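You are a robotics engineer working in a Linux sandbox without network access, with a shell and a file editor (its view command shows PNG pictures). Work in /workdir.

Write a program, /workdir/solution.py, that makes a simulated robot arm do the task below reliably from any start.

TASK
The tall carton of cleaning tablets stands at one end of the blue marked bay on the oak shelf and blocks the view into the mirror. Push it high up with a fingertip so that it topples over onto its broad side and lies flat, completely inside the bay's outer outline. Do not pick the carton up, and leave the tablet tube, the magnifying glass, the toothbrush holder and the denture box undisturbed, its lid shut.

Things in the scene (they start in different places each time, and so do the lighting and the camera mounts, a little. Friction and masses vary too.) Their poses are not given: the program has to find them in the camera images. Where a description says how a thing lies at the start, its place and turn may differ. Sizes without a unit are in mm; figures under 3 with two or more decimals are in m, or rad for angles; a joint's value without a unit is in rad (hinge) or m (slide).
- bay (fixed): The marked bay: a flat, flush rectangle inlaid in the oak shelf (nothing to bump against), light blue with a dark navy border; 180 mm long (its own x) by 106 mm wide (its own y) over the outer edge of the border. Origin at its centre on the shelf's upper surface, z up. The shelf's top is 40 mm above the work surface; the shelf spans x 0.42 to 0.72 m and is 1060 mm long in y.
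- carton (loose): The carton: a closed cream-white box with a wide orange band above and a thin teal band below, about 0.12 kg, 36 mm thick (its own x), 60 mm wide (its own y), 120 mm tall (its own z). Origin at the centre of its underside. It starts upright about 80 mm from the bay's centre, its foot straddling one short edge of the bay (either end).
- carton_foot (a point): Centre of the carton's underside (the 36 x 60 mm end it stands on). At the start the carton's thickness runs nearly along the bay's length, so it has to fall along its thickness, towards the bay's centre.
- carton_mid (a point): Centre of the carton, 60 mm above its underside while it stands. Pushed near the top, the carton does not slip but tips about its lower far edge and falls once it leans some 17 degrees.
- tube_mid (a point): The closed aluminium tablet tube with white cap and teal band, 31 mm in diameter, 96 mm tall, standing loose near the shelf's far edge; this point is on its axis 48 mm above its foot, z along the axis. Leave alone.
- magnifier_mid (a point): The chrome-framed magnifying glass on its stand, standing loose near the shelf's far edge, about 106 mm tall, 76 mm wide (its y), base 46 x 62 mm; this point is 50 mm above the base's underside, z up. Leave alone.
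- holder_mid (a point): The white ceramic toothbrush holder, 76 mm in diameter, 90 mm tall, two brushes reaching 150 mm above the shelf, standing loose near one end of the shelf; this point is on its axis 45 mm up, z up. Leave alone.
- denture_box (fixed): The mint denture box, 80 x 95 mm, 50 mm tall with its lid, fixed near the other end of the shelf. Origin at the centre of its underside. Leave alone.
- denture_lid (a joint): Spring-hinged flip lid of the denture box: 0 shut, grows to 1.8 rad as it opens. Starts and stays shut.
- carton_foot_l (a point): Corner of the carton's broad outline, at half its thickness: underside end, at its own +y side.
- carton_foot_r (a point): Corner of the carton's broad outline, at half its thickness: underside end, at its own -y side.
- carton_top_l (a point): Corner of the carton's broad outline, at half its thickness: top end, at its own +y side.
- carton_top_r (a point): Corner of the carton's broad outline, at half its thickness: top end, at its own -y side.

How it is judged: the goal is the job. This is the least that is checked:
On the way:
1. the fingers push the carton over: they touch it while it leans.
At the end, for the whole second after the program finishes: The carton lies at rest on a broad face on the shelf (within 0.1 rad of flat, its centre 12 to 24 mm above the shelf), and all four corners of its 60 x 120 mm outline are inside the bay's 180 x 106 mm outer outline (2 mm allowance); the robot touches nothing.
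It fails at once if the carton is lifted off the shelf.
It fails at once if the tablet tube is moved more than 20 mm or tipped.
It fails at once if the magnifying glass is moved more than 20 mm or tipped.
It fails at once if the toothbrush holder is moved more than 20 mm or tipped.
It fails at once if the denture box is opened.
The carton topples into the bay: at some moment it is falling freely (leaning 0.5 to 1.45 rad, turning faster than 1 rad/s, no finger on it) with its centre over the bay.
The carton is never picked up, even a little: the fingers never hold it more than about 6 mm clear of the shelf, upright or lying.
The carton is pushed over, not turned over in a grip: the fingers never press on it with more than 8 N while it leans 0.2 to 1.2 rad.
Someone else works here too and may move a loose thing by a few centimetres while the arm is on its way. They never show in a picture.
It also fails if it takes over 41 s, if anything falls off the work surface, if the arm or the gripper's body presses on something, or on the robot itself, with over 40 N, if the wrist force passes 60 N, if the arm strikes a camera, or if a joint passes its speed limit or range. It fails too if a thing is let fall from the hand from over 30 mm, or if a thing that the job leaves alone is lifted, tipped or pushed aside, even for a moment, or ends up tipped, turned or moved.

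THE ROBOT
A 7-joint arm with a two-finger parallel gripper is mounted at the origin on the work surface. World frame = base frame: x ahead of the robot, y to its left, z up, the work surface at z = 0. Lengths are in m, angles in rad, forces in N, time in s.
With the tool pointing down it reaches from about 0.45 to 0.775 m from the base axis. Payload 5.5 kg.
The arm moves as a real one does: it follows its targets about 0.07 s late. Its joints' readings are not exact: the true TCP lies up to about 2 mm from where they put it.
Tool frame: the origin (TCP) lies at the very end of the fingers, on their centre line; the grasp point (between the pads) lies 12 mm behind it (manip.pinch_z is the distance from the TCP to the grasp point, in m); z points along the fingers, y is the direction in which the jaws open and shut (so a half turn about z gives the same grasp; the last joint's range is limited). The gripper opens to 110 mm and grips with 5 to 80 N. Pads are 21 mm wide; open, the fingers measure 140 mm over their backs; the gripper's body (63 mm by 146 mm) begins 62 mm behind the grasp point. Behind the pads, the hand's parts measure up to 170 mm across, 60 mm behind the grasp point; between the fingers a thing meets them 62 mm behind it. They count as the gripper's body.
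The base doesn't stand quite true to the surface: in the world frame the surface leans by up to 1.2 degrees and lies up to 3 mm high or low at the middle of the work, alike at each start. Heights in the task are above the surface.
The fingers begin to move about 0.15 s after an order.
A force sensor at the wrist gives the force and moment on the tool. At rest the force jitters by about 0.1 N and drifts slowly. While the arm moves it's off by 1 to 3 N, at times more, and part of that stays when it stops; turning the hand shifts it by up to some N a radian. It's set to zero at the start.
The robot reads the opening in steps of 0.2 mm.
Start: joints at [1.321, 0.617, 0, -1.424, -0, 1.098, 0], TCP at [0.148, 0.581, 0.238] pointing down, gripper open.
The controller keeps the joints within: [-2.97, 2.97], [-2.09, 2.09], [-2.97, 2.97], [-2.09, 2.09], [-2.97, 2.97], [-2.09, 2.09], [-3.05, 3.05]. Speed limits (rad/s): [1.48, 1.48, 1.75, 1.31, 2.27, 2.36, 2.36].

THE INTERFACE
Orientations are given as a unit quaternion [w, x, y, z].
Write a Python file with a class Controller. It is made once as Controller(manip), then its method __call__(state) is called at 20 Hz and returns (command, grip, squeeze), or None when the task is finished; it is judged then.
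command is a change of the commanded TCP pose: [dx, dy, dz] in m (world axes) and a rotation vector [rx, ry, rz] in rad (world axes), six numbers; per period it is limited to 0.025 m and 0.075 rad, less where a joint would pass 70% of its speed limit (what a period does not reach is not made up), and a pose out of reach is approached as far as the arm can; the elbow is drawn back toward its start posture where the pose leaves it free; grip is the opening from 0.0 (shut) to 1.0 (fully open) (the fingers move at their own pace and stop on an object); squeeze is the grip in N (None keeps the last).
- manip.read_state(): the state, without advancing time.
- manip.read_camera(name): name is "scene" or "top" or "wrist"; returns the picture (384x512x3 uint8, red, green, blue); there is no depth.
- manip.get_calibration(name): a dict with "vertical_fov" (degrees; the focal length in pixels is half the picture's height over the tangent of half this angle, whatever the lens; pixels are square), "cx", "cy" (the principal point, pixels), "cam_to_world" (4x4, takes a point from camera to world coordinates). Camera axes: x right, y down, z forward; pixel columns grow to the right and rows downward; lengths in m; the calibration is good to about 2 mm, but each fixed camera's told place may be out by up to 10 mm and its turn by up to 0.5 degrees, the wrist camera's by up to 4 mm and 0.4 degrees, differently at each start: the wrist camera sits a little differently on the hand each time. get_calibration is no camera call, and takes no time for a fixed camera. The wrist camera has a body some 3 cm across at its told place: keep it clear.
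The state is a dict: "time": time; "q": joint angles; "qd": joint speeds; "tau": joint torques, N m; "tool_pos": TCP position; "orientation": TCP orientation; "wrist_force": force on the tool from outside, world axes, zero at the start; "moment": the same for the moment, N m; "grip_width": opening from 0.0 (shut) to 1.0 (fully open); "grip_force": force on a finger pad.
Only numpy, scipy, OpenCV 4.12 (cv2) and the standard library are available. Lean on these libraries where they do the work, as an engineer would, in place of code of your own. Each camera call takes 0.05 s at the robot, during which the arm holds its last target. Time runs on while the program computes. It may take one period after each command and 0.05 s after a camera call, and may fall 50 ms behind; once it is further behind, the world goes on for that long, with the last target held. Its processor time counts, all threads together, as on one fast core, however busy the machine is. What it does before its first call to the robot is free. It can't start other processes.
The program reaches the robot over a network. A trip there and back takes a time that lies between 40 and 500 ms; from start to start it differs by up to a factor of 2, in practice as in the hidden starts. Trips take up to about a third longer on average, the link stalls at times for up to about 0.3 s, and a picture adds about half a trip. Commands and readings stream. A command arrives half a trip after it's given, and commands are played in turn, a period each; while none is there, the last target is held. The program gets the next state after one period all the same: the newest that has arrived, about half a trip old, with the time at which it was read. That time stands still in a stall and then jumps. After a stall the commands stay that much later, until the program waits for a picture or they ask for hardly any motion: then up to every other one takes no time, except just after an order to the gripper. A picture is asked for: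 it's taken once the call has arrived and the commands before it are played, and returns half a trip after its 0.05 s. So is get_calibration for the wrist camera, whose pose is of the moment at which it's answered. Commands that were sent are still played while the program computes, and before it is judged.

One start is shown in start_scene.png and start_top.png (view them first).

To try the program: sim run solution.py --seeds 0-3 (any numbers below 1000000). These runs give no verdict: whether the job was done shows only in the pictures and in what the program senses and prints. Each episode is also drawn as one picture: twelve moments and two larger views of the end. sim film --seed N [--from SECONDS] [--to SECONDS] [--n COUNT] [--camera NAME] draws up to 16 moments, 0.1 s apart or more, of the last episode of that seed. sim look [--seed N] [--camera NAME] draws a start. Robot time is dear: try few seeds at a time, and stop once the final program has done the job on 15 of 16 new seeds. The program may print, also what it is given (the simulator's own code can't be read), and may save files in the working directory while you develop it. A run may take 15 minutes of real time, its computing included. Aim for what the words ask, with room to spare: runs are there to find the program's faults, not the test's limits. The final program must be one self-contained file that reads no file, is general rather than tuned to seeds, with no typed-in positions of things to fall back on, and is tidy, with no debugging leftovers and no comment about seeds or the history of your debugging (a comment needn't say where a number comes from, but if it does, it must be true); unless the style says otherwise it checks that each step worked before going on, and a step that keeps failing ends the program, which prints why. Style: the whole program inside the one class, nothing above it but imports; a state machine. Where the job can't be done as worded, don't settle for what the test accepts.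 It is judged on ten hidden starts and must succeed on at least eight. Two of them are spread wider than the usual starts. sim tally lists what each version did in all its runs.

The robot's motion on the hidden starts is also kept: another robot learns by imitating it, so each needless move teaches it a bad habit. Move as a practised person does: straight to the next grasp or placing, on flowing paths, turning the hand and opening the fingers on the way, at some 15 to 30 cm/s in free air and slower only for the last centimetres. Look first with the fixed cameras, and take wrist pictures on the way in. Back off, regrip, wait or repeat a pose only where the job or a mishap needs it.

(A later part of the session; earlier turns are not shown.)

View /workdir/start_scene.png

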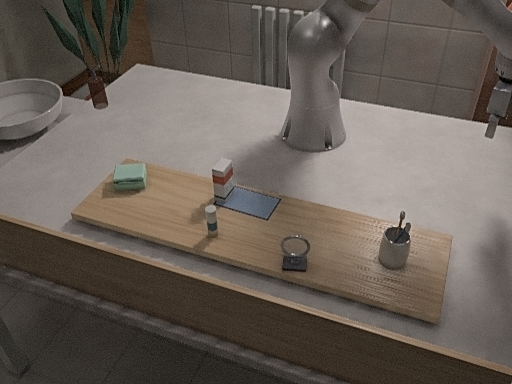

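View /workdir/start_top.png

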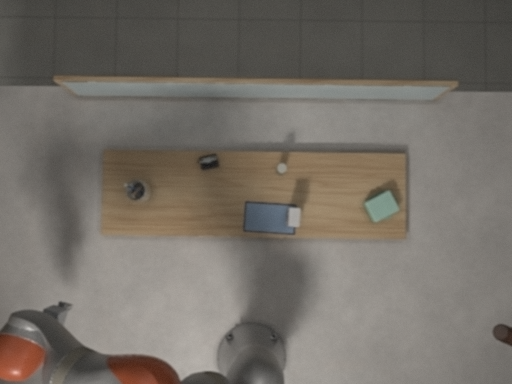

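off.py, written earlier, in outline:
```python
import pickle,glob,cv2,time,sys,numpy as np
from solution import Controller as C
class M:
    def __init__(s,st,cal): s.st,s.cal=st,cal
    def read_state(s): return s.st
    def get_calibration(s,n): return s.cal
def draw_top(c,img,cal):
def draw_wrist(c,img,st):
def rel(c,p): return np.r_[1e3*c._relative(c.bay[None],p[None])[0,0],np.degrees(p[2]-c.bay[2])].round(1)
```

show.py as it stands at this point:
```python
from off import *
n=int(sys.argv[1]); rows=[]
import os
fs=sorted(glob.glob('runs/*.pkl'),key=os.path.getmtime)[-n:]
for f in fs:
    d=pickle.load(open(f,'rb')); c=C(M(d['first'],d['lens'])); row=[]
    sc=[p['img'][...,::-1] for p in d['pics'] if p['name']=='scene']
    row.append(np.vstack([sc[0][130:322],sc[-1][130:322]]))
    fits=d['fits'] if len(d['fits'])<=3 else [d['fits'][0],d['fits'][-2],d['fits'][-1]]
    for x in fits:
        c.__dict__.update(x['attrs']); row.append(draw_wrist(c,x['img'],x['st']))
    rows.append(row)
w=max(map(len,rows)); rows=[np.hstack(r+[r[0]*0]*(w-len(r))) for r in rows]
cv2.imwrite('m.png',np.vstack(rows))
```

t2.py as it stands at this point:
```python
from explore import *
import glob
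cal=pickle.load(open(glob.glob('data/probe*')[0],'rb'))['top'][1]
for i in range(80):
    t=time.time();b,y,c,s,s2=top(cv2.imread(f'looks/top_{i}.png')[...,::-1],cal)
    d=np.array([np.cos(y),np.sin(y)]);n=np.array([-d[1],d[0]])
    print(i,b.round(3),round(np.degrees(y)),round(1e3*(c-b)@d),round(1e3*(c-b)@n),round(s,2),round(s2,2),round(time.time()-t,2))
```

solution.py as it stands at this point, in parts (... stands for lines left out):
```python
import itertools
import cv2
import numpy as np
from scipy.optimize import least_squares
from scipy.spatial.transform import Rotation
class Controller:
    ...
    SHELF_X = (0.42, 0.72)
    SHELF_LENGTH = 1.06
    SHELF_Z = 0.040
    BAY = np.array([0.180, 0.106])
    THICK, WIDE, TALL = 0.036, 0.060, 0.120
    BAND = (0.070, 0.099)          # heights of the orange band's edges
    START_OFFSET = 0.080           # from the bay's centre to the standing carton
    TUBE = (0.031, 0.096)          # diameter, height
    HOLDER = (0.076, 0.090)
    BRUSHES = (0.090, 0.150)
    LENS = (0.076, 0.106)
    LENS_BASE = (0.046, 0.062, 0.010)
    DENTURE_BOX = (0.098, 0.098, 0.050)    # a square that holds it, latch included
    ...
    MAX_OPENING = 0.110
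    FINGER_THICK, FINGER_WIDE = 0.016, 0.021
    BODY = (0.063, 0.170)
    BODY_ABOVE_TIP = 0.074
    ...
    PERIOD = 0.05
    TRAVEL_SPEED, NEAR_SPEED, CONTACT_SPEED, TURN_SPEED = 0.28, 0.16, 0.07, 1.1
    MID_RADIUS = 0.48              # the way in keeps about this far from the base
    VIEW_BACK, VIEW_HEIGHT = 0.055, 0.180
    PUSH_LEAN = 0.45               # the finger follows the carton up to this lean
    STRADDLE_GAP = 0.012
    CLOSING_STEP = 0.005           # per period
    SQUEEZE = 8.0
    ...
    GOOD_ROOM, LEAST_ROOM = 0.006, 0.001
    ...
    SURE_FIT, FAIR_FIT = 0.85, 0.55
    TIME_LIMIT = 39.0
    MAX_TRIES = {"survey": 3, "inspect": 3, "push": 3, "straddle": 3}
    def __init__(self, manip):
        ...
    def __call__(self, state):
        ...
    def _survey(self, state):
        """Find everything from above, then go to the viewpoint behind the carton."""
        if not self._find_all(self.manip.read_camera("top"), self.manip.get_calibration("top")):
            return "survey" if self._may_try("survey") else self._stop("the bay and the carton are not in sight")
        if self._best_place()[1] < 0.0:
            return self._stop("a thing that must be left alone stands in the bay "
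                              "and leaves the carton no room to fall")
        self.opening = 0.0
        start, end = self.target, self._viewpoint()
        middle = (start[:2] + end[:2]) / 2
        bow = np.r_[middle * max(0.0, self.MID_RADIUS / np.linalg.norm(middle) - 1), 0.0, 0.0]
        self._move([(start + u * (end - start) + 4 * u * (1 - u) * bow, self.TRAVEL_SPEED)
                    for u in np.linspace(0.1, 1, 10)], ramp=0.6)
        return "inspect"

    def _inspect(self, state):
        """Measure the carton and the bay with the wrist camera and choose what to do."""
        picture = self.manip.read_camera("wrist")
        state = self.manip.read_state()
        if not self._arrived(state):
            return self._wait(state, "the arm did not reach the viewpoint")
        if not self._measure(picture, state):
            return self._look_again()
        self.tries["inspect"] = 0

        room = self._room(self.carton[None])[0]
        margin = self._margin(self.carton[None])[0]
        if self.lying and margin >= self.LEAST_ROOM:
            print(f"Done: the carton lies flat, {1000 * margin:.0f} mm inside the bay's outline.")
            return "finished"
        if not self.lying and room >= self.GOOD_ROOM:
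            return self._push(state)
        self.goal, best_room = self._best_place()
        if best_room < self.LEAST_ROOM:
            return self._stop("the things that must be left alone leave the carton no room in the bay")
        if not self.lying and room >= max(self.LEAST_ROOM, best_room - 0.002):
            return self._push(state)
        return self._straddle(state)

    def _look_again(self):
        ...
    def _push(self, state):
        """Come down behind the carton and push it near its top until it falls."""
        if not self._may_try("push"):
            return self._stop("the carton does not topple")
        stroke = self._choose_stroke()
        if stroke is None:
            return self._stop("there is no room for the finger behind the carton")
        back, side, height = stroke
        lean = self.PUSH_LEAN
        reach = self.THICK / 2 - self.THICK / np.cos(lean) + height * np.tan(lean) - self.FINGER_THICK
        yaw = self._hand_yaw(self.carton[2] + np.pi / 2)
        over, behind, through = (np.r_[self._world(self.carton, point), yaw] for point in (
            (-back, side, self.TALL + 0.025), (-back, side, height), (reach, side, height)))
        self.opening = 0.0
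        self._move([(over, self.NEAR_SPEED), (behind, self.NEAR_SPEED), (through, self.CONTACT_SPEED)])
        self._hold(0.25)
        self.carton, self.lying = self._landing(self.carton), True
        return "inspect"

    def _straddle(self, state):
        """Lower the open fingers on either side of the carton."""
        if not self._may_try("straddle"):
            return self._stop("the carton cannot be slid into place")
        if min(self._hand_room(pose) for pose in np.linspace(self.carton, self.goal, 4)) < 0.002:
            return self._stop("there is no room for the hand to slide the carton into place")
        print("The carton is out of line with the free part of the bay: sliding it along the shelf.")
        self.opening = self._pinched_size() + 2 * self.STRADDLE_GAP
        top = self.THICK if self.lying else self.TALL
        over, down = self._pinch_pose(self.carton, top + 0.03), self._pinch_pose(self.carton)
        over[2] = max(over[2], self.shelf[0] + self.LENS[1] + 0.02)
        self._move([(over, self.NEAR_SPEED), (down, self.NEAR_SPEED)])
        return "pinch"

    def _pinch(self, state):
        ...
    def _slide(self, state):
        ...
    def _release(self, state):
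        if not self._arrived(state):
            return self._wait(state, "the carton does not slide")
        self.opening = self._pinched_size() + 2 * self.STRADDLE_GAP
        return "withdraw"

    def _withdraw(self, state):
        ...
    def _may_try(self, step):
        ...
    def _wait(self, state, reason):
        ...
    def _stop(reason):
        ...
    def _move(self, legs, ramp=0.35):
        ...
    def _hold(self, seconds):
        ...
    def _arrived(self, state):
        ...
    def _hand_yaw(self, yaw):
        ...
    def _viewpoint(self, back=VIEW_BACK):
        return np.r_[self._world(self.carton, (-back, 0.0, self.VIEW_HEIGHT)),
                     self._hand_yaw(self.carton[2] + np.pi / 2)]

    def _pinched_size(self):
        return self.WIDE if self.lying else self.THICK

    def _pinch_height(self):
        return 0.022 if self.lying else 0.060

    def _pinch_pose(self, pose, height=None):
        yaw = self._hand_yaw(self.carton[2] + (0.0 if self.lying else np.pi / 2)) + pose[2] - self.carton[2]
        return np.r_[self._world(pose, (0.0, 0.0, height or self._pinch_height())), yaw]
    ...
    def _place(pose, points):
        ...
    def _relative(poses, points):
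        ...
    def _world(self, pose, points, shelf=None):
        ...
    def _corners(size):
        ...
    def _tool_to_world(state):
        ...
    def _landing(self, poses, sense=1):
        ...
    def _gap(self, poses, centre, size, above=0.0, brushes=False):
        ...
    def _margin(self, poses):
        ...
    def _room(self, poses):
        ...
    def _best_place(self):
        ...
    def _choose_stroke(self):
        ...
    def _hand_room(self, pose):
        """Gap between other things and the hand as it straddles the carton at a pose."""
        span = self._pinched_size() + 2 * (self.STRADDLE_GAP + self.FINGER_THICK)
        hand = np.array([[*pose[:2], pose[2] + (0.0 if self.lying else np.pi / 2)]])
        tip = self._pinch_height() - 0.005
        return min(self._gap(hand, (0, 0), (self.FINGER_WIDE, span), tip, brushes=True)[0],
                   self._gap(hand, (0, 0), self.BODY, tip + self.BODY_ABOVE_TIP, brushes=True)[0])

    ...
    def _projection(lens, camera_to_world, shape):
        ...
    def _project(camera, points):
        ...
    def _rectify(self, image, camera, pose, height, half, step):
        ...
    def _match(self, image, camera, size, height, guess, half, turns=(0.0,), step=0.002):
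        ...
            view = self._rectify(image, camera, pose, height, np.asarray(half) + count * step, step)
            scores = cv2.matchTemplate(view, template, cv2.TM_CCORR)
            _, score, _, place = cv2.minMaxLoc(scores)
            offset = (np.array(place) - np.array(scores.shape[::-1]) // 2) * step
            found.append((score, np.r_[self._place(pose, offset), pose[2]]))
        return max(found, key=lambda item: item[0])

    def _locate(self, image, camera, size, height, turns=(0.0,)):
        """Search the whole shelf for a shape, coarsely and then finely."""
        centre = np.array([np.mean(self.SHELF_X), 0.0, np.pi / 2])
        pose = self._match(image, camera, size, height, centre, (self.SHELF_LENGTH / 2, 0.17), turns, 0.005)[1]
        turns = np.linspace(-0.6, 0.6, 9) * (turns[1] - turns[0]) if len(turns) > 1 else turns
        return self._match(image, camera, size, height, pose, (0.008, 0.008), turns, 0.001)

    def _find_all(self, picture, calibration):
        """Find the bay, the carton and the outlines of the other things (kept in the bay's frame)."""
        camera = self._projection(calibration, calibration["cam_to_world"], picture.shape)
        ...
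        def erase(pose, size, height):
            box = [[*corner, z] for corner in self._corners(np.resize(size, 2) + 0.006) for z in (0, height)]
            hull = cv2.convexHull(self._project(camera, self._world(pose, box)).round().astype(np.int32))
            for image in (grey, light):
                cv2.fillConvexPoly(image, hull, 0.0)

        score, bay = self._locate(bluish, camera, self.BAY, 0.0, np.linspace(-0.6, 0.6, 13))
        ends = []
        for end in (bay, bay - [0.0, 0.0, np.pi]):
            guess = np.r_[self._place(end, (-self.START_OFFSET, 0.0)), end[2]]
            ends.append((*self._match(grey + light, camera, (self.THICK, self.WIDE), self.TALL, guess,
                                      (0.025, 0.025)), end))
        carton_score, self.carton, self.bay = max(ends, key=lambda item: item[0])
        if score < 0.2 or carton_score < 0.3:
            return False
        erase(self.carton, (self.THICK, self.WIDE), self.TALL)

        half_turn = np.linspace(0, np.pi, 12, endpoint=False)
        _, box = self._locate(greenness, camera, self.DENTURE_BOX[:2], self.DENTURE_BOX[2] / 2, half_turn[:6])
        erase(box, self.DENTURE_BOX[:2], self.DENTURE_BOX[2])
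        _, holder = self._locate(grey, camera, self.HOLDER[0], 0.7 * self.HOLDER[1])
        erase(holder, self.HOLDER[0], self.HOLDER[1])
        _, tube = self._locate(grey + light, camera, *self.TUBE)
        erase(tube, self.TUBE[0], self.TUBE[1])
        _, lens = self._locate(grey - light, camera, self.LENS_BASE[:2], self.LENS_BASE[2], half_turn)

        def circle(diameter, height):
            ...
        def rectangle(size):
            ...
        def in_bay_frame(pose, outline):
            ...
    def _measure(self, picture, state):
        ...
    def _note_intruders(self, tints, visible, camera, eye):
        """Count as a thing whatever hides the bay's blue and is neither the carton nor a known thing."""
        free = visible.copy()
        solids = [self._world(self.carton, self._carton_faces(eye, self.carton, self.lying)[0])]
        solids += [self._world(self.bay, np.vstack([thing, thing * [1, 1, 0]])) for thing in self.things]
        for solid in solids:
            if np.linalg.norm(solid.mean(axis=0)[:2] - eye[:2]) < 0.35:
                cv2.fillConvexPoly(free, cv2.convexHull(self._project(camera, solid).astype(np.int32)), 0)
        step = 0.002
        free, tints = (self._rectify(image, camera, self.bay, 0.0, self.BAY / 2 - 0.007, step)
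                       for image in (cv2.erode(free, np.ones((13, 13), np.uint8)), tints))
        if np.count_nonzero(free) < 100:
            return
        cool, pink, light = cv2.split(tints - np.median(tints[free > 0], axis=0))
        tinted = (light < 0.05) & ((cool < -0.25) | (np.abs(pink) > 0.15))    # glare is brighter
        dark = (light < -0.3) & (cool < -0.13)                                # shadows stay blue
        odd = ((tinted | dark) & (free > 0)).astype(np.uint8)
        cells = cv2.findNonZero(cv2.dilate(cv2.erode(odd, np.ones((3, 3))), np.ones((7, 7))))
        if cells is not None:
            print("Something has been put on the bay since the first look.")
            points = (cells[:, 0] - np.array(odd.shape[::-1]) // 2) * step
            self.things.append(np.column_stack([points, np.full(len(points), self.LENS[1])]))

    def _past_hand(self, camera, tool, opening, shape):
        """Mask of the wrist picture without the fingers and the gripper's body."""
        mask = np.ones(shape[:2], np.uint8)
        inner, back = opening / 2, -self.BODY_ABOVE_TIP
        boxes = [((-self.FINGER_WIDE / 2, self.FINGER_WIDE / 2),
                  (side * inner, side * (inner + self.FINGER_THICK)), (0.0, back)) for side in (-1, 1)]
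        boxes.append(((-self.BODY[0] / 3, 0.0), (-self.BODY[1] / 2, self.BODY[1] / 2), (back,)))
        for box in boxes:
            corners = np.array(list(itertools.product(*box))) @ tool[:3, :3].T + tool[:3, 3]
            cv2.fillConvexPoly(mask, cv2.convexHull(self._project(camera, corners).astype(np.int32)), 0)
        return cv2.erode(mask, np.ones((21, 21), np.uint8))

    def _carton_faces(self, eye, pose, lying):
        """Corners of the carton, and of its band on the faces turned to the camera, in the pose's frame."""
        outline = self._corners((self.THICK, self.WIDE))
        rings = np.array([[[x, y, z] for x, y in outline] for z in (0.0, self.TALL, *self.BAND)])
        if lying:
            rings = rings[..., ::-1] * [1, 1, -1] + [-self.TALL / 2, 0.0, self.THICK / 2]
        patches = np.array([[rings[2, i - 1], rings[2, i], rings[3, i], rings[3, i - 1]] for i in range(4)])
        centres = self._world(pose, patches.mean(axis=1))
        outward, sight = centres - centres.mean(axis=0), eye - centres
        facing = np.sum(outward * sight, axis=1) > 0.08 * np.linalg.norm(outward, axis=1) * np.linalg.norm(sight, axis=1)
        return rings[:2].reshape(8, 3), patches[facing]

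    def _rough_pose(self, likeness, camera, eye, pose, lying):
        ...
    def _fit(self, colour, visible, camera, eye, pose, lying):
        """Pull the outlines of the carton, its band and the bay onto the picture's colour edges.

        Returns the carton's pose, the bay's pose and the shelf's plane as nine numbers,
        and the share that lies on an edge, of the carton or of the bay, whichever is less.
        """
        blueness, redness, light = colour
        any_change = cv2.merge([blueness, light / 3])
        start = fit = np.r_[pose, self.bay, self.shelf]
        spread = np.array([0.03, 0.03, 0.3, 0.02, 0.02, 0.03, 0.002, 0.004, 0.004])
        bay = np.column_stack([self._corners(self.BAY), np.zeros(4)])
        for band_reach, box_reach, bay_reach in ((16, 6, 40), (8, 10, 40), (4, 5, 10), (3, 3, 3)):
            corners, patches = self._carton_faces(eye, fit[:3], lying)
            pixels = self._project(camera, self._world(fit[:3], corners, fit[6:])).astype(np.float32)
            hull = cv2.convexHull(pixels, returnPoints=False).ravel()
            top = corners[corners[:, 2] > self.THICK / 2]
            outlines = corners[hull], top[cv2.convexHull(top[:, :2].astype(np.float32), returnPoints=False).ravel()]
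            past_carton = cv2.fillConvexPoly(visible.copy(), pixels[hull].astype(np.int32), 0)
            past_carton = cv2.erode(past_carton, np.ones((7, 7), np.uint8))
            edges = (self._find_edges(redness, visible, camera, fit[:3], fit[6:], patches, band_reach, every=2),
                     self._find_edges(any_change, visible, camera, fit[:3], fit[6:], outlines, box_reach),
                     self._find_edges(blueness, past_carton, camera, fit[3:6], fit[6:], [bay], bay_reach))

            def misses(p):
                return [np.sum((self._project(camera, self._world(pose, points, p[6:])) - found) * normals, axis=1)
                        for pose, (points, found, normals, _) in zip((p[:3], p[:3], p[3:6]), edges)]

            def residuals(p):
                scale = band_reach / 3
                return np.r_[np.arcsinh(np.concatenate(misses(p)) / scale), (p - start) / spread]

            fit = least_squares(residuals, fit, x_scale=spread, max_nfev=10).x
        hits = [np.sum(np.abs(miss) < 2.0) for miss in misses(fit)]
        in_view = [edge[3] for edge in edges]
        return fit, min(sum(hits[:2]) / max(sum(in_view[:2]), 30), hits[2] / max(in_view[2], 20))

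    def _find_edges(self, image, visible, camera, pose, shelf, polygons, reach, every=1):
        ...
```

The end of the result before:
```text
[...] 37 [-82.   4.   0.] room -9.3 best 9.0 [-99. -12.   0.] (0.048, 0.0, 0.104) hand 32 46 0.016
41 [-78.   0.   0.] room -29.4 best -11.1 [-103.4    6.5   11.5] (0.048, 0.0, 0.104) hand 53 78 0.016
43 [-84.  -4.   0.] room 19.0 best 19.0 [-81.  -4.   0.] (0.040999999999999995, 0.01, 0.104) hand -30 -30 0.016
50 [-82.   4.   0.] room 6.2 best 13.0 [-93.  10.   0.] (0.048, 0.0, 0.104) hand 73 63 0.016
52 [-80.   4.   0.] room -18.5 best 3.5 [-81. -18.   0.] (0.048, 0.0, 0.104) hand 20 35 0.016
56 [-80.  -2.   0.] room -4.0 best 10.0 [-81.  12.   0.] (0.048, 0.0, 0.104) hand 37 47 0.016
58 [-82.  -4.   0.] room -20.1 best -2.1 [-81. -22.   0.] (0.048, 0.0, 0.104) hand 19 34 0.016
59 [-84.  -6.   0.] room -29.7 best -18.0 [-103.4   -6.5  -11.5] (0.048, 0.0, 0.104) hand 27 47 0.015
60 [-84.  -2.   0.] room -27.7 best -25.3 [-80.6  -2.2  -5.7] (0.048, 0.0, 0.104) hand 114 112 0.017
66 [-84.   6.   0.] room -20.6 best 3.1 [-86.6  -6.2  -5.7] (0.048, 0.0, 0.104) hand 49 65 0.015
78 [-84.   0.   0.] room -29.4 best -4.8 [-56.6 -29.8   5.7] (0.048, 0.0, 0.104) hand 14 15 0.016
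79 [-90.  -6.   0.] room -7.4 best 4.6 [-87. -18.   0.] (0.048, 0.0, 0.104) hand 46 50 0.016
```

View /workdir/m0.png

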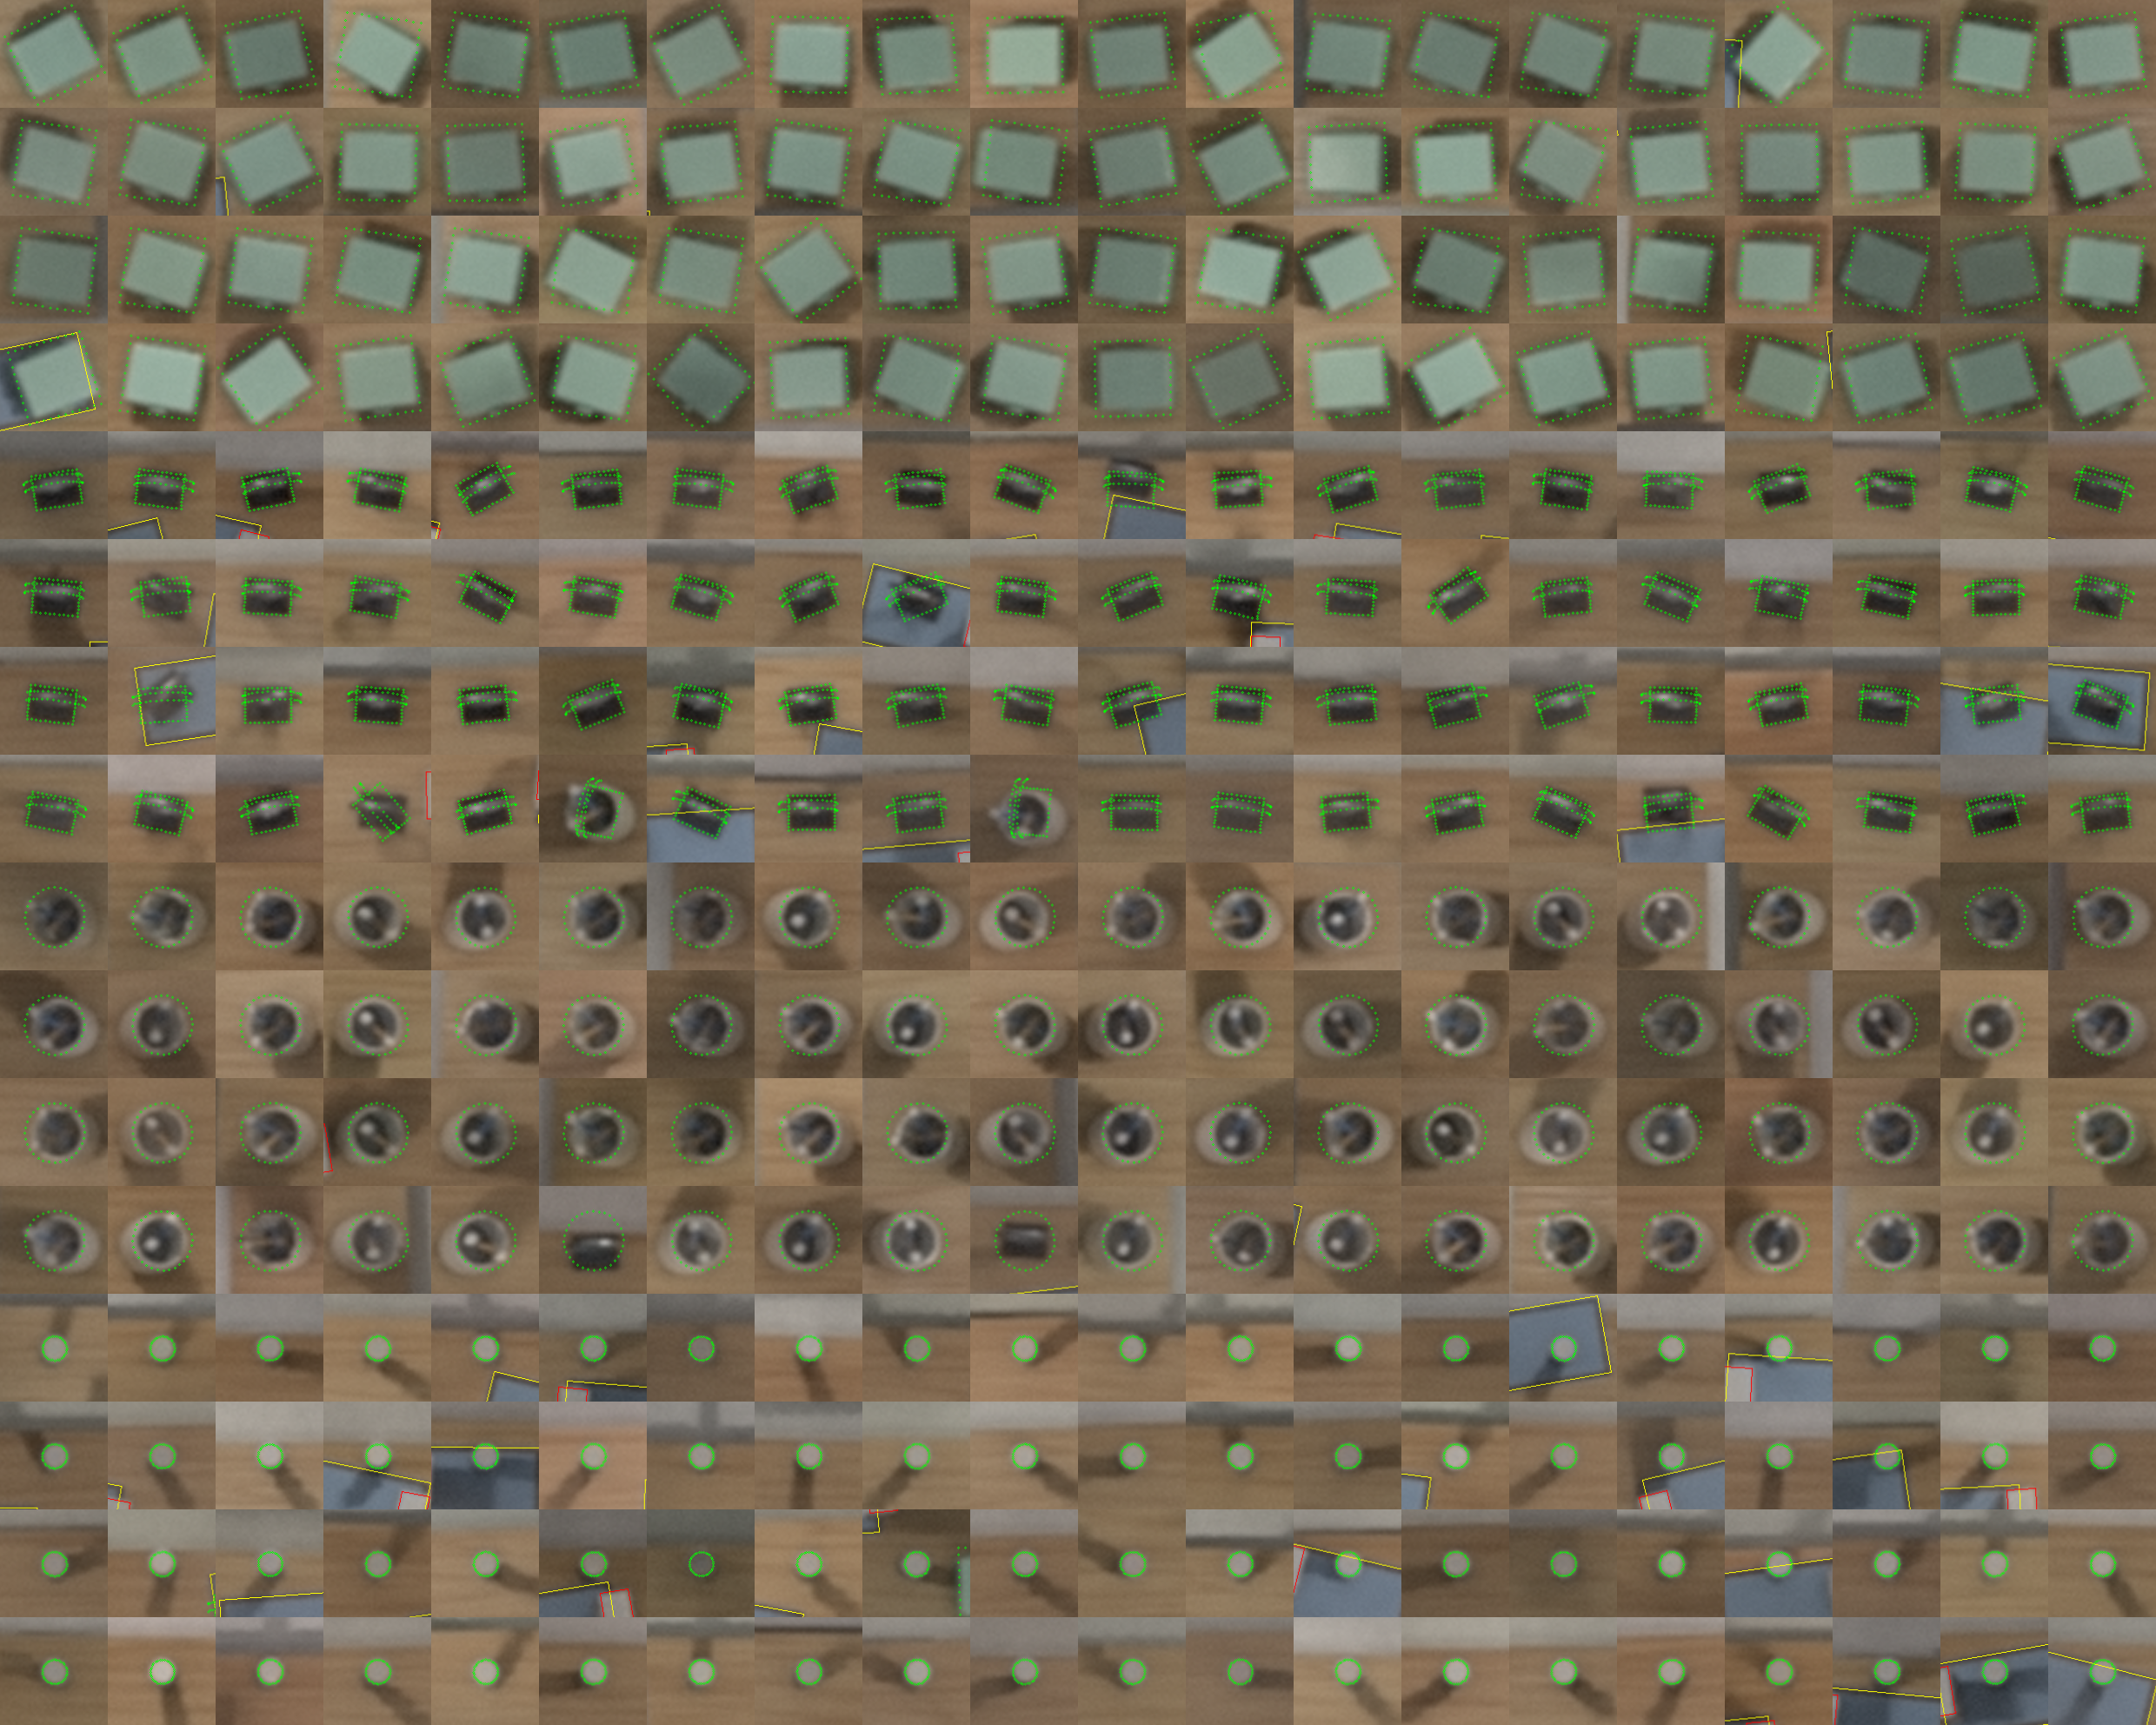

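```bash
cd /workdir; python3 - <<'E'
s=open('solution.py').read()
s=s.replace('''    def _locate(self, image, camera, size, height, turns=(0.0,)):
        """Search the whole shelf for a shape, coarsely and then finely."""
        centre = np.array([np.mean(self.SHELF_X), 0.0, np.pi / 2])
        pose = self._match(image, camera, size, height, centre, (self.SHELF_LENGTH / 2, 0.17), turns, 0.005)[1]
''','''    def _locate(self, image, camera, size, height, turns=(0.0,), end=0):
        """Search the shelf, or only the third at one end (-1 or 1), for a shape: coarsely, then finely."""
        centre = np.array([np.mean(self.SHELF_X), end * self.SHELF_LENGTH / 3, np.pi / 2])
        half = self.SHELF_LENGTH / (6 if end else 2), np.ptp(self.SHELF_X) / 2 + 0.02
        pose = self._match(image, camera, size, height, centre, half, turns, 0.005)[1]
''')
s=s.replace("self._locate(grey, camera, self.HOLDER[0], 0.7 * self.HOLDER[1])","self._locate(grey, camera, self.HOLDER[0], 0.7 * self.HOLDER[1], end=-np.sign(box[1]))")
open('solution.py','w').write(s)
E
cat > t12.py <<'E'
from off import *
pr=pickle.load(open(glob.glob('data/probe*')[0],'rb')); cal=pr['top'][1]
R=[]
for i in range(80):
    c=C(M(pr['state'],pr['wrist'][1])); img=cv2.imread(f'looks/top_{i}.png')[...,::-1].copy()
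    sc=[]
    def m(*a,**k):
        r=C._match(c,*a,**k); sc.append(r[0]); return r
    c._match=m; c._find_all(img,cal)
    P=[c._place(c.bay,t.mean(0))[:2] for t in c.things]
    R.append([sc[1],max(sc[2:4]),min(sc[2:4]),abs(sc[2]-sc[3]),sc[5],sc[7],sc[9],sc[11],abs(P[0][1]),abs(P[1][1]),abs(P[2][1]),abs(P[3][1])])
R=np.array(R); print('bay carton other diff box holder tube lens | y..'); print(R.min(0)); print(np.median(R,0)); print(R.max(0)); print(R.argmin(0))
E
python3 t12.py; python3 mkdev.py; for s in 63 66 53 52; do sim run dev.py --seeds $s; done; python3 show.py 4
```

View /workdir/m.png

```text
bay carton other diff box holder tube lens | y..
[0.4542 0.507  0.1101 0.0136 0.0717 0.3168 0.6601 0.5309 0.2676 0.3443 0.042  0.0056]
[0.715  0.8077 0.2024 0.6171 0.0976 0.6279 0.9978 0.8487 0.3739 0.4173 0.1265 0.122 ]
[0.7627 1.0034 0.5129 0.8067 0.129  0.7432 1.2259 1.0198 0.4881 0.4923 0.209  0.236 ]
[60 72 76 72 58 65 38 54 13 31 15 64]
seed 63: ran (7.05 s, 0.29 s of it while the program computed)
  peaks (forces smoothed over 0.04 s; joint_speed as a share of its limit): {'wrist_N': 2.09, 'joint_speed': 0.34}
  printed:
    top [ 0.613  0.013 -1.571] [-86.  -4.   0.]
    t=3.39 True [0.92] up pred [-86.  -4.   0.] meas [-83.9  -3.9  -1.6] room 15.3 [40. -9.  3.]
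    t=5.48 True [0.9] lying pred [-6.  -6.  -1.6] meas [-3.2 -6.  -1.7] room 15.3 [41. -8.  7.]
    Done: the carton lies flat, 15 mm inside the bay's outline.
seed 63 drawn, picture: /workdir/pics/film_20_63.png
1 run
seed 66: ran (12.11 s, 0.72 s of it while the program computed)
  peaks (forces smoothed over 0.04 s; joint_speed as a share of its limit): {'wrist_N': 4.02, 'joint_speed': 0.34}
  printed:
    top [ 0.607  0.072 -1.501] [-82.   6.   0.]
    t=3.31 True [0.76, 0.76] up pred [-82.   6.   0.] meas [-80.8   4.5  -0.5] room -17.4 [40. -7.  7.]
    The carton is out of line with the free part of the bay: sliding it along the shelf.
    t=7.79 True [0.71, 0.71, 0.71] up pred [-81. -18.   0.] meas [-82.8 -17.3   0.2] room 2.8 [40. -7.  6.]
    t=10.32 True [0.75, 0.75, 0.75] lying pred [ -4.8 -17.    0.2] meas [ -3.5 -17.6  -0.3] room 3.8 [39. -6. 10.]
    Done: the carton lies flat, 5 mm inside the bay's outline.
seed 66 drawn, picture: /workdir/pics/film_21_66.png
1 run
seed 53: ran (7.22 s, 0.26 s of it while the program computed)
  peaks (forces smoothed over 0.04 s; joint_speed as a share of its limit): {'wrist_N': 7.53, 'joint_speed': 0.36}
  printed:
    top [ 0.496 -0.133 -1.356] [-88.   2.   0.]
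    t=3.52 True [0.7, 0.72, 0.71] up pred [-88.   2.   0.] meas [-83.8   2.2   1.5] room 17.1 [ 39. -12.  -0.]
    t=5.73 True [0.98] lying pred [-5.8  4.3  1.5] meas [-5.2  4.3  1.4] room 17.2 [ 41. -11.   3.]
    Done: the carton lies flat, 17 mm inside the bay's outline.
seed 53 drawn, picture: /workdir/pics/film_22_53.png
1 run
seed 52: ran (11.99 s, 0.33 s of it while the program computed)
  peaks (forces smoothed over 0.04 s; joint_speed as a share of its limit): {'wrist_N': 7.21, 'joint_speed': 0.49}
  printed:
    top [ 0.639 -0.114 -1.801] [-82.   8.   0.]
    t=4.11 True [0.83] up pred [-82.   8.   0.] meas [-80.5   6.2  -3.9] room -14.5 [38. -6.  2.]
    The carton is out of line with the free part of the bay: sliding it along the shelf.
    t=8.33 True [0.82] up pred [-81. -18.   0.] meas [-80.6 -18.1   0.3] room 4.3 [39. -8.  5.]
    t=10.46 True [0.85] lying pred [ -2.6 -17.7   0.3] meas [  0.5 -17.9   0. ] room 4.5 [40. -8.  8.]
    Done: the carton lies flat, 5 mm inside the bay's outline.
seed 52 drawn, picture: /workdir/pics/film_23_52.png
1 run
```

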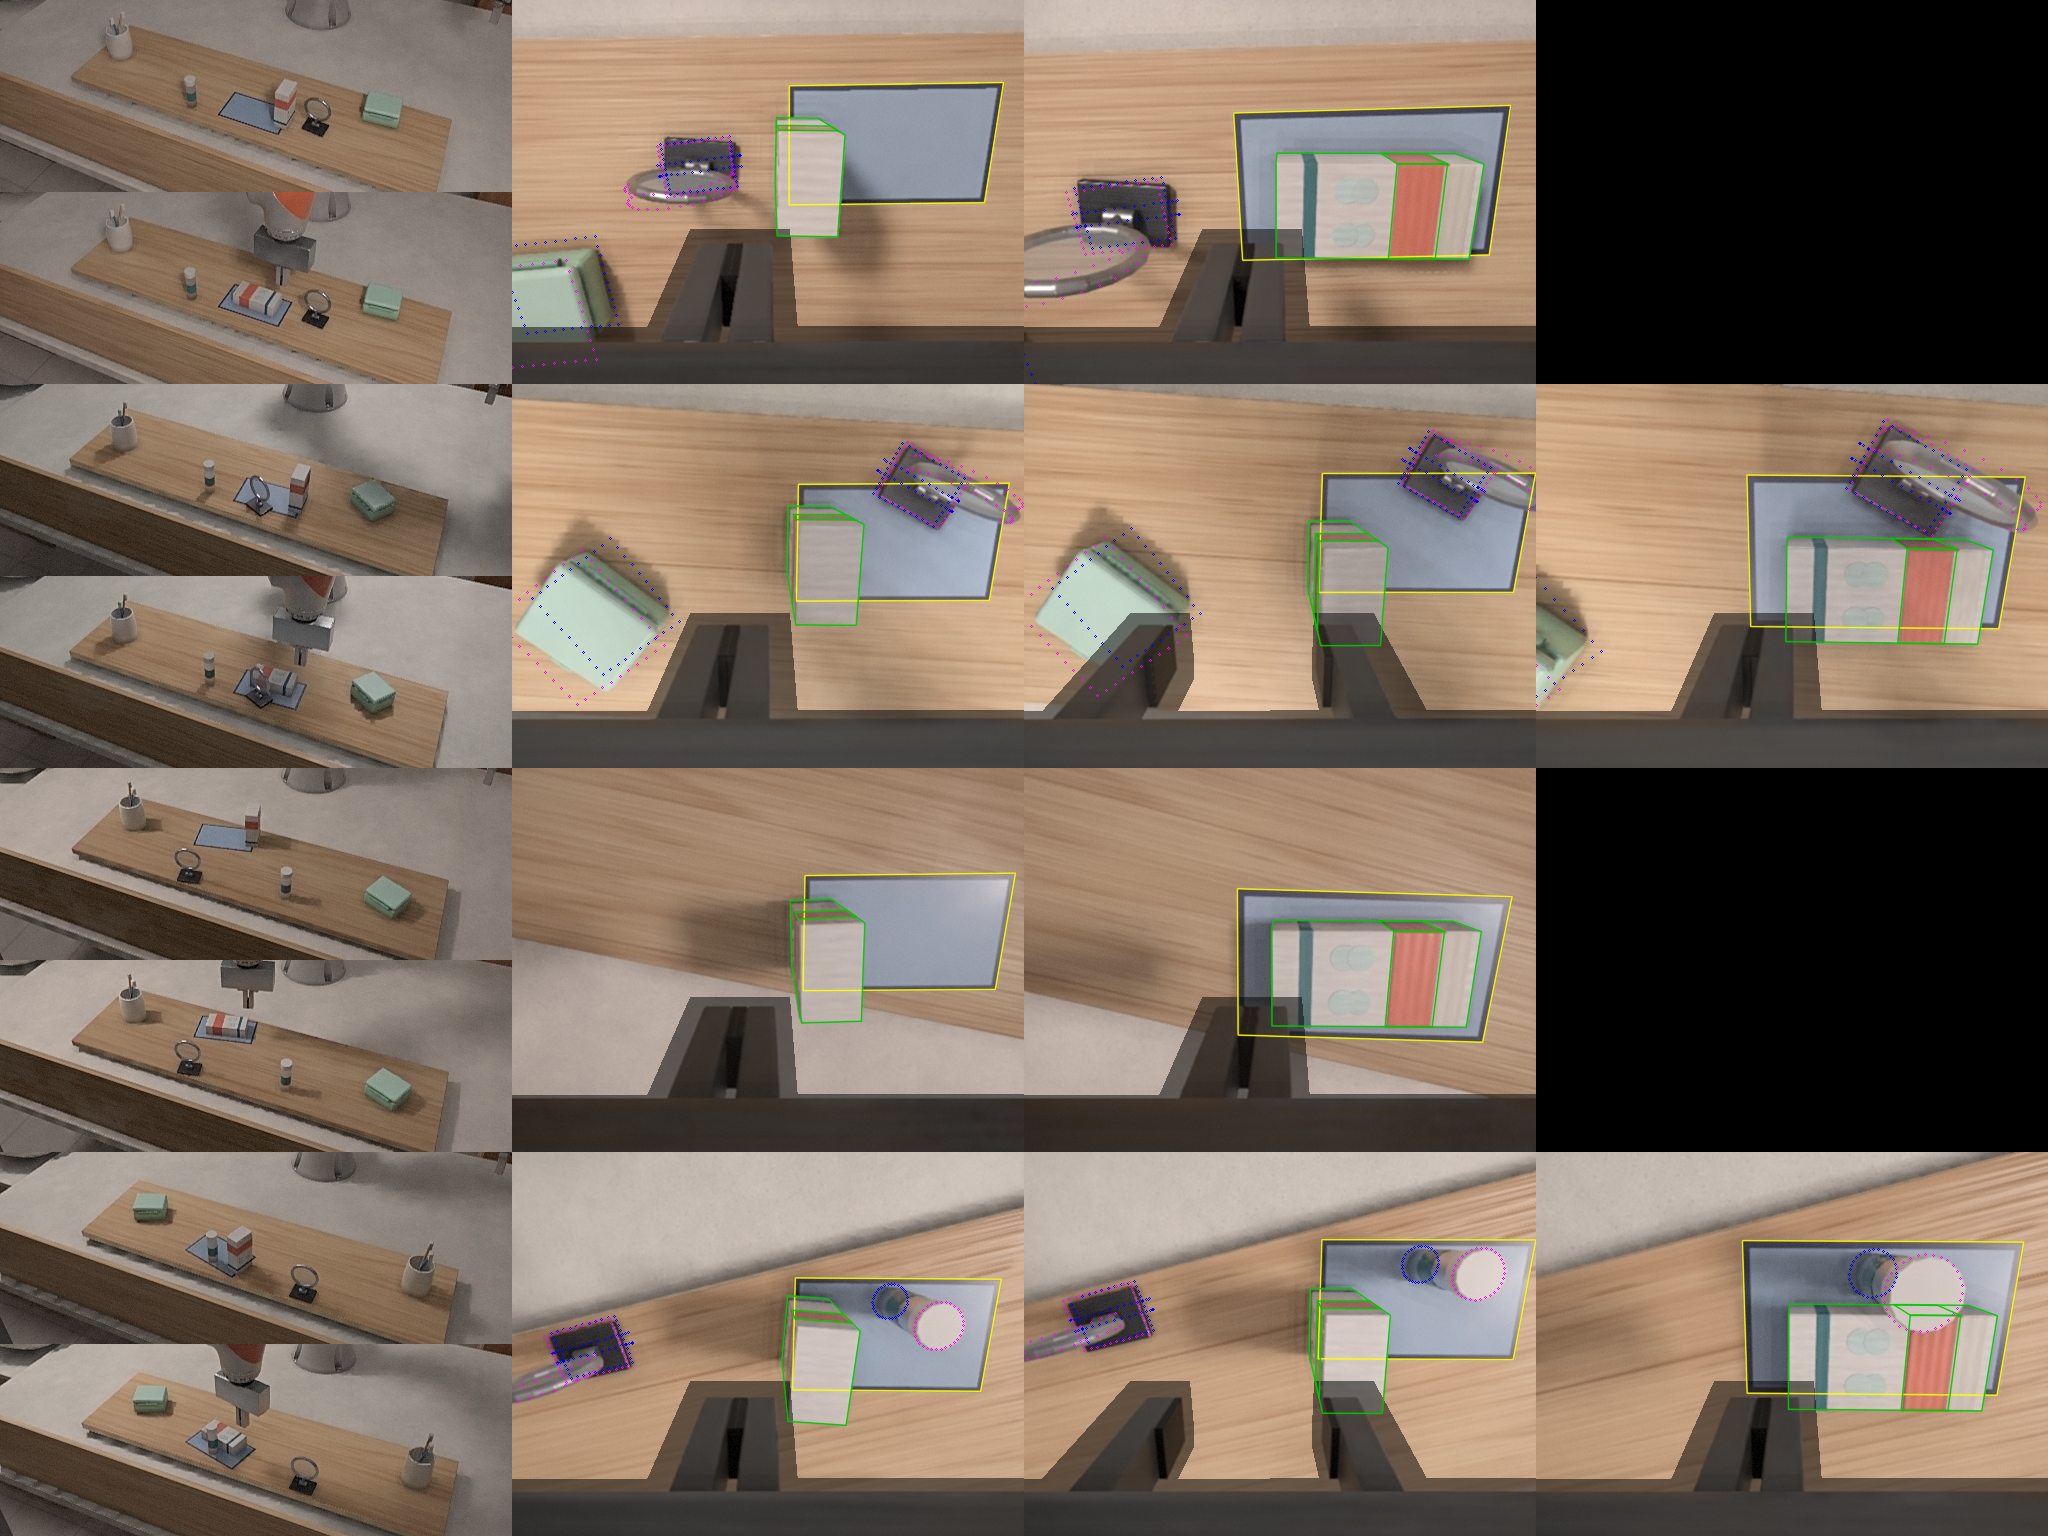

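```bash
cd /workdir; python3 - <<'E'
s=open('solution.py').read()
old=s[s.index("            ends.append((*self._match("):s.index("        erase(self.carton")]
s=s.replace(old,'''            white, pose = self._match(grey + light, camera, (self.THICK, self.WIDE), self.TALL, guess, (0.025, 0.025))
            covered = 1 - self._rectify(bluish, camera, guess, 0.0, (0.004, 0.018), 0.002).mean()
            ends.append((white + covered, pose, end))
        carton_score, self.carton, self.bay = max(ends, key=lambda item: item[0])
        if score < 0.2 or carton_score < 0.7:
            return False
''')
old=s[s.index("        free = visible.copy()\n"):s.index("        step = 0.002\n        free, tints")]
s=s.replace(old,'''        carton = self._world(self.carton, self._carton_faces(eye, self.carton, self.lying)[0])
        free = self._without(visible, camera, [carton, *self._solids(self.bay, self.shelf)])
''')
old=s[s.index("    def _past_hand("):s.index("    def _carton_faces(")]
s=s.replace(old,'''    def _solids(self, bay, shelf):
        """World points whose hulls hold the other things."""
        return [self._world(bay, np.vstack([thing, thing * [1, 1, 0]]), shelf) for thing in self.things]

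    def _without(self, mask, camera, solids):
        """A mask less the silhouettes of convex solids."""
        mask = mask.copy()
        for solid in solids:
            if np.min(solid @ camera[2, :3] + camera[2, 3]) > 0.03:
                cv2.fillConvexPoly(mask, cv2.convexHull(self._project(camera, solid).astype(np.int32)), 0)
        return mask

    def _past_hand(self, camera, tool, opening, shape):
        """Mask of the wrist picture without the fingers and the gripper's body."""
        inner, back = opening / 2, -self.BODY_ABOVE_TIP
        boxes = [((-self.FINGER_WIDE / 2, self.FINGER_WIDE / 2),
                  (side * inner, side * (inner + self.FINGER_THICK)), (0.0, back)) for side in (-1, 1)]
        boxes.append(((-self.BODY[0] / 3, 0.0), (-self.BODY[1] / 2, self.BODY[1] / 2), (back,)))
        solids = [np.array(list(itertools.product(*box))) @ tool[:3, :3].T + tool[:3, 3] for box in boxes]
        return cv2.erode(self._without(np.ones(shape[:2], np.uint8), camera, solids), np.ones((21, 21)))

''')
old=s[s.index("            pixels = self._project(camera, self._world(fit[:3], corners, fit[6:])).astype"):s.index("            def misses(p):")]
s=s.replace(old,'''            carton, top = self._world(fit[:3], corners, fit[6:]), corners[corners[:, 2] > self.THICK / 2]
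            outlines = [points[cv2.convexHull(flat.astype(np.float32), returnPoints=False).ravel()]
                        for points, flat in ((corners, self._project(camera, carton)), (top, top[:, :2]))]
            past_things = self._without(visible, camera, self._solids(fit[3:6], fit[6:]))
            past_all = cv2.erode(self._without(past_things, camera, [carton]), np.ones((7, 7)))
            carton_view = past_things if lying else visible
            edges = (self._find_edges(redness, carton_view, camera, fit[:3], fit[6:], patches, band_reach, every=2),
                     self._find_edges(any_change, carton_view, camera, fit[:3], fit[6:], outlines, box_reach),
                     self._find_edges(blueness, past_all, camera, fit[3:6], fit[6:], [bay], bay_reach))

''')
s=s.replace('''        if not self.lying and room >= self.GOOD_ROOM:
''','''        if not self.lying and self.target[2] < self.shelf[0] + self.TALL:
            print("The carton is still standing after the push.")
            return "withdraw"
        if not self.lying and room >= self.GOOD_ROOM:
''')
s=s.replace('''        self.opening = 0.0
        start, end''','''        in_the_way = self._room(self.carton[None])[0] < 0.0
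        self.opening = self._straddle_opening() if in_the_way else 0.0
        start, end''')
s=s.replace("self.opening = self._pinched_size() + 2 * self.STRADDLE_GAP","self.opening = self._straddle_opening()")
s=s.replace("span = self._pinched_size() + 2 * (self.STRADDLE_GAP + self.FINGER_THICK)","span = self._straddle_opening() + 2 * self.FINGER_THICK")
s=s.replace('''    def _pinch_height(self):''','''    def _straddle_opening(self):
        return self._pinched_size() + 2 * self.STRADDLE_GAP

    def _pinch_height(self):''')
open('solution.py','w').write(s)
E
cat >> t12.py <<'E'
E
python3 - <<'E'
import re
s=open('/workdir/solution.py').read().replace("        carton_score, self.carton","        self.ends=sorted(e[0] for e in ends)\n        carton_score, self.carton")
import sys; sys.path.insert(0,'/workdir')
from off import *
ns={}; exec(s,ns); K=ns['Controller']
pr=pickle.load(open(glob.glob('data/probe*')[0],'rb')); cal=pr['top'][1]; R=[]
for i in range(80):
    c=K(M(pr['state'],pr['wrist'][1])); c._find_all(cv2.imread(f'looks/top_{i}.png')[...,::-1].copy(),cal); R.append(c.ends)
R=np.array(R); d=R[:,1]-R[:,0]; print(R.min(0),R.max(0),np.sort(d)[:5],np.argsort(d)[:5])
E
OMP_NUM_THREADS=1 python3 t8.py 3 | awk '/DIFF|Something|False False/ || NF==4 {print} {for(i=1;i<=NF;i++) if($i ~ /^\[[01]\.[0-9]+[],]$/) printf "%s", $i}'
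cat > fB.txt <<'E'
    def _inspect(s,st):
        s.n=getattr(s,'n',0)+1
        if s.n>2: return super()._inspect(st)
        p=s.manip.read_camera('wrist'); st=s.manip.read_state(); s._measure(p,st)
        if s.n==1:
            s.goal=np.r_[s._place(s.bay,(-.07,.028)),s.bay[2]+.12]; return s._straddle(st)
        return s._push(st)
E
cat > fC.txt <<'E'
    def _push(s,st):
        if not hasattr(s,'missed'):
            s.missed=1; keep=s.carton.copy(); s.carton=np.r_[s._place(s.carton,(-.055,0)),s.carton[2]]
            r=super()._push(st); s.carton=s._landing(keep); return r
        return super()._push(st)
E
python3 mkdev.py fB.txt; cp dev.py faultB.py; python3 mkdev.py fC.txt; cp dev.py faultC.py; sim run faultB.py --seeds 17; sim run faultC.py --seeds 19; python3 show.py 2
```

View /workdir/m.png

```text
[0.1508 1.2695] [1.0152 1.6937] [0.377  0.578  0.6163 0.6747 0.8127] [41 72 60 71 79]
[0.97][0.96][0.82][0.89][0.87][0.98][0.82][0.98][0.8][0.94][0.85][0.95][0.98][0.97][0.99][1.0][1.01][0.88][0.88][0.82][0.85][0.89][0.98][0.92][0.99][0.98][1.0][0.99][0.98]     DIFF (True, False, array([-78.9,  -6.9,  -6.9]), [0.61, 0.31, 0.54, 0.26, 0.17, 0.3])
[0.61,[0.94][0.95][1.0][0.97][0.99][0.71,[0.86][1.0][0.83][0.79,[0.74,[0.94][0.77,[0.93][0.78,[0.92][0.89][0.9][0.85][0.95][0.71,[0.95][0.85][0.83][0.98]1 108 0.1035905290000001 0.772990128
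seed 17: ran (18.72 s, 0.42 s of it while the program computed)
  peaks (forces smoothed over 0.04 s; joint_speed as a share of its limit): {'wrist_N': 16.63, 'joint_speed': 0.47}
  printed:
    top [0.504 0.049 1.501] [-84.  -2.   0.]
    t=4.10 True [0.92] up pred [-84.  -2.   0.] meas [-81.7  -1.1   0.9] room 21.9 [43. -5.  6.]
    The carton is out of line with the free part of the bay: sliding it along the shelf.
    t=9.08 True [0.96] up pred [-70.   28.    6.9] meas [-70.7  27.6   6.7] room -20.5 [ 43. -14.   7.]
    t=11.22 True [0.98] lying pred [ 6.8 36.7  6.7] meas [ 9.5 36.8  6.7] room -20.6 [ 44. -16.   8.]
    The carton is out of line with the free part of the bay: sliding it along the shelf.
    t=17.11 True [1.0] lying pred [9. 4. 0.] meas [ 9.8  3.  -0.2] room 19.8 [ 44. -11.   6.]
    Done: the carton lies flat, 20 mm inside the bay's outline.
seed 17 drawn, picture: /workdir/pics/film_24_17.png
1 run
seed 19: ran (11.01 s, 0.54 s of it while the program computed)
  peaks (forces smoothed over 0.04 s; joint_speed as a share of its limit): {'wrist_N': 7.5, 'joint_speed': 0.37}
  printed:
    top [ 0.534 -0.059 -1.786] [-84.   2.   0.]
    t=3.80 True [0.99] up pred [-84.   2.   0.] meas [-83.4   2.8   0.2] room 19.7 [42. -5.  1.]
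    t=6.03 True [0.21, 0.14, 0.3, 0.9] up pred [-5.4  3.   0.2] meas [-81.3   2.8   0.7] room 18.4 [ 42. -17.   0.]
    The carton is still standing after the push.
    t=7.33 True [0.94] up pred [-81.3   2.8   0.7] meas [-82.    2.6   0.3] room 19.6 [ 42. -13.   1.]
    t=9.46 True [0.98] lying pred [-4.   3.   0.3] meas [-3.6  3.2  0.2] room 19.6 [ 42. -11.   2.]
    Done: the carton lies flat, 20 mm inside the bay's outline.
seed 19 drawn, picture: /workdir/pics/film_25_19.png
1 run
```

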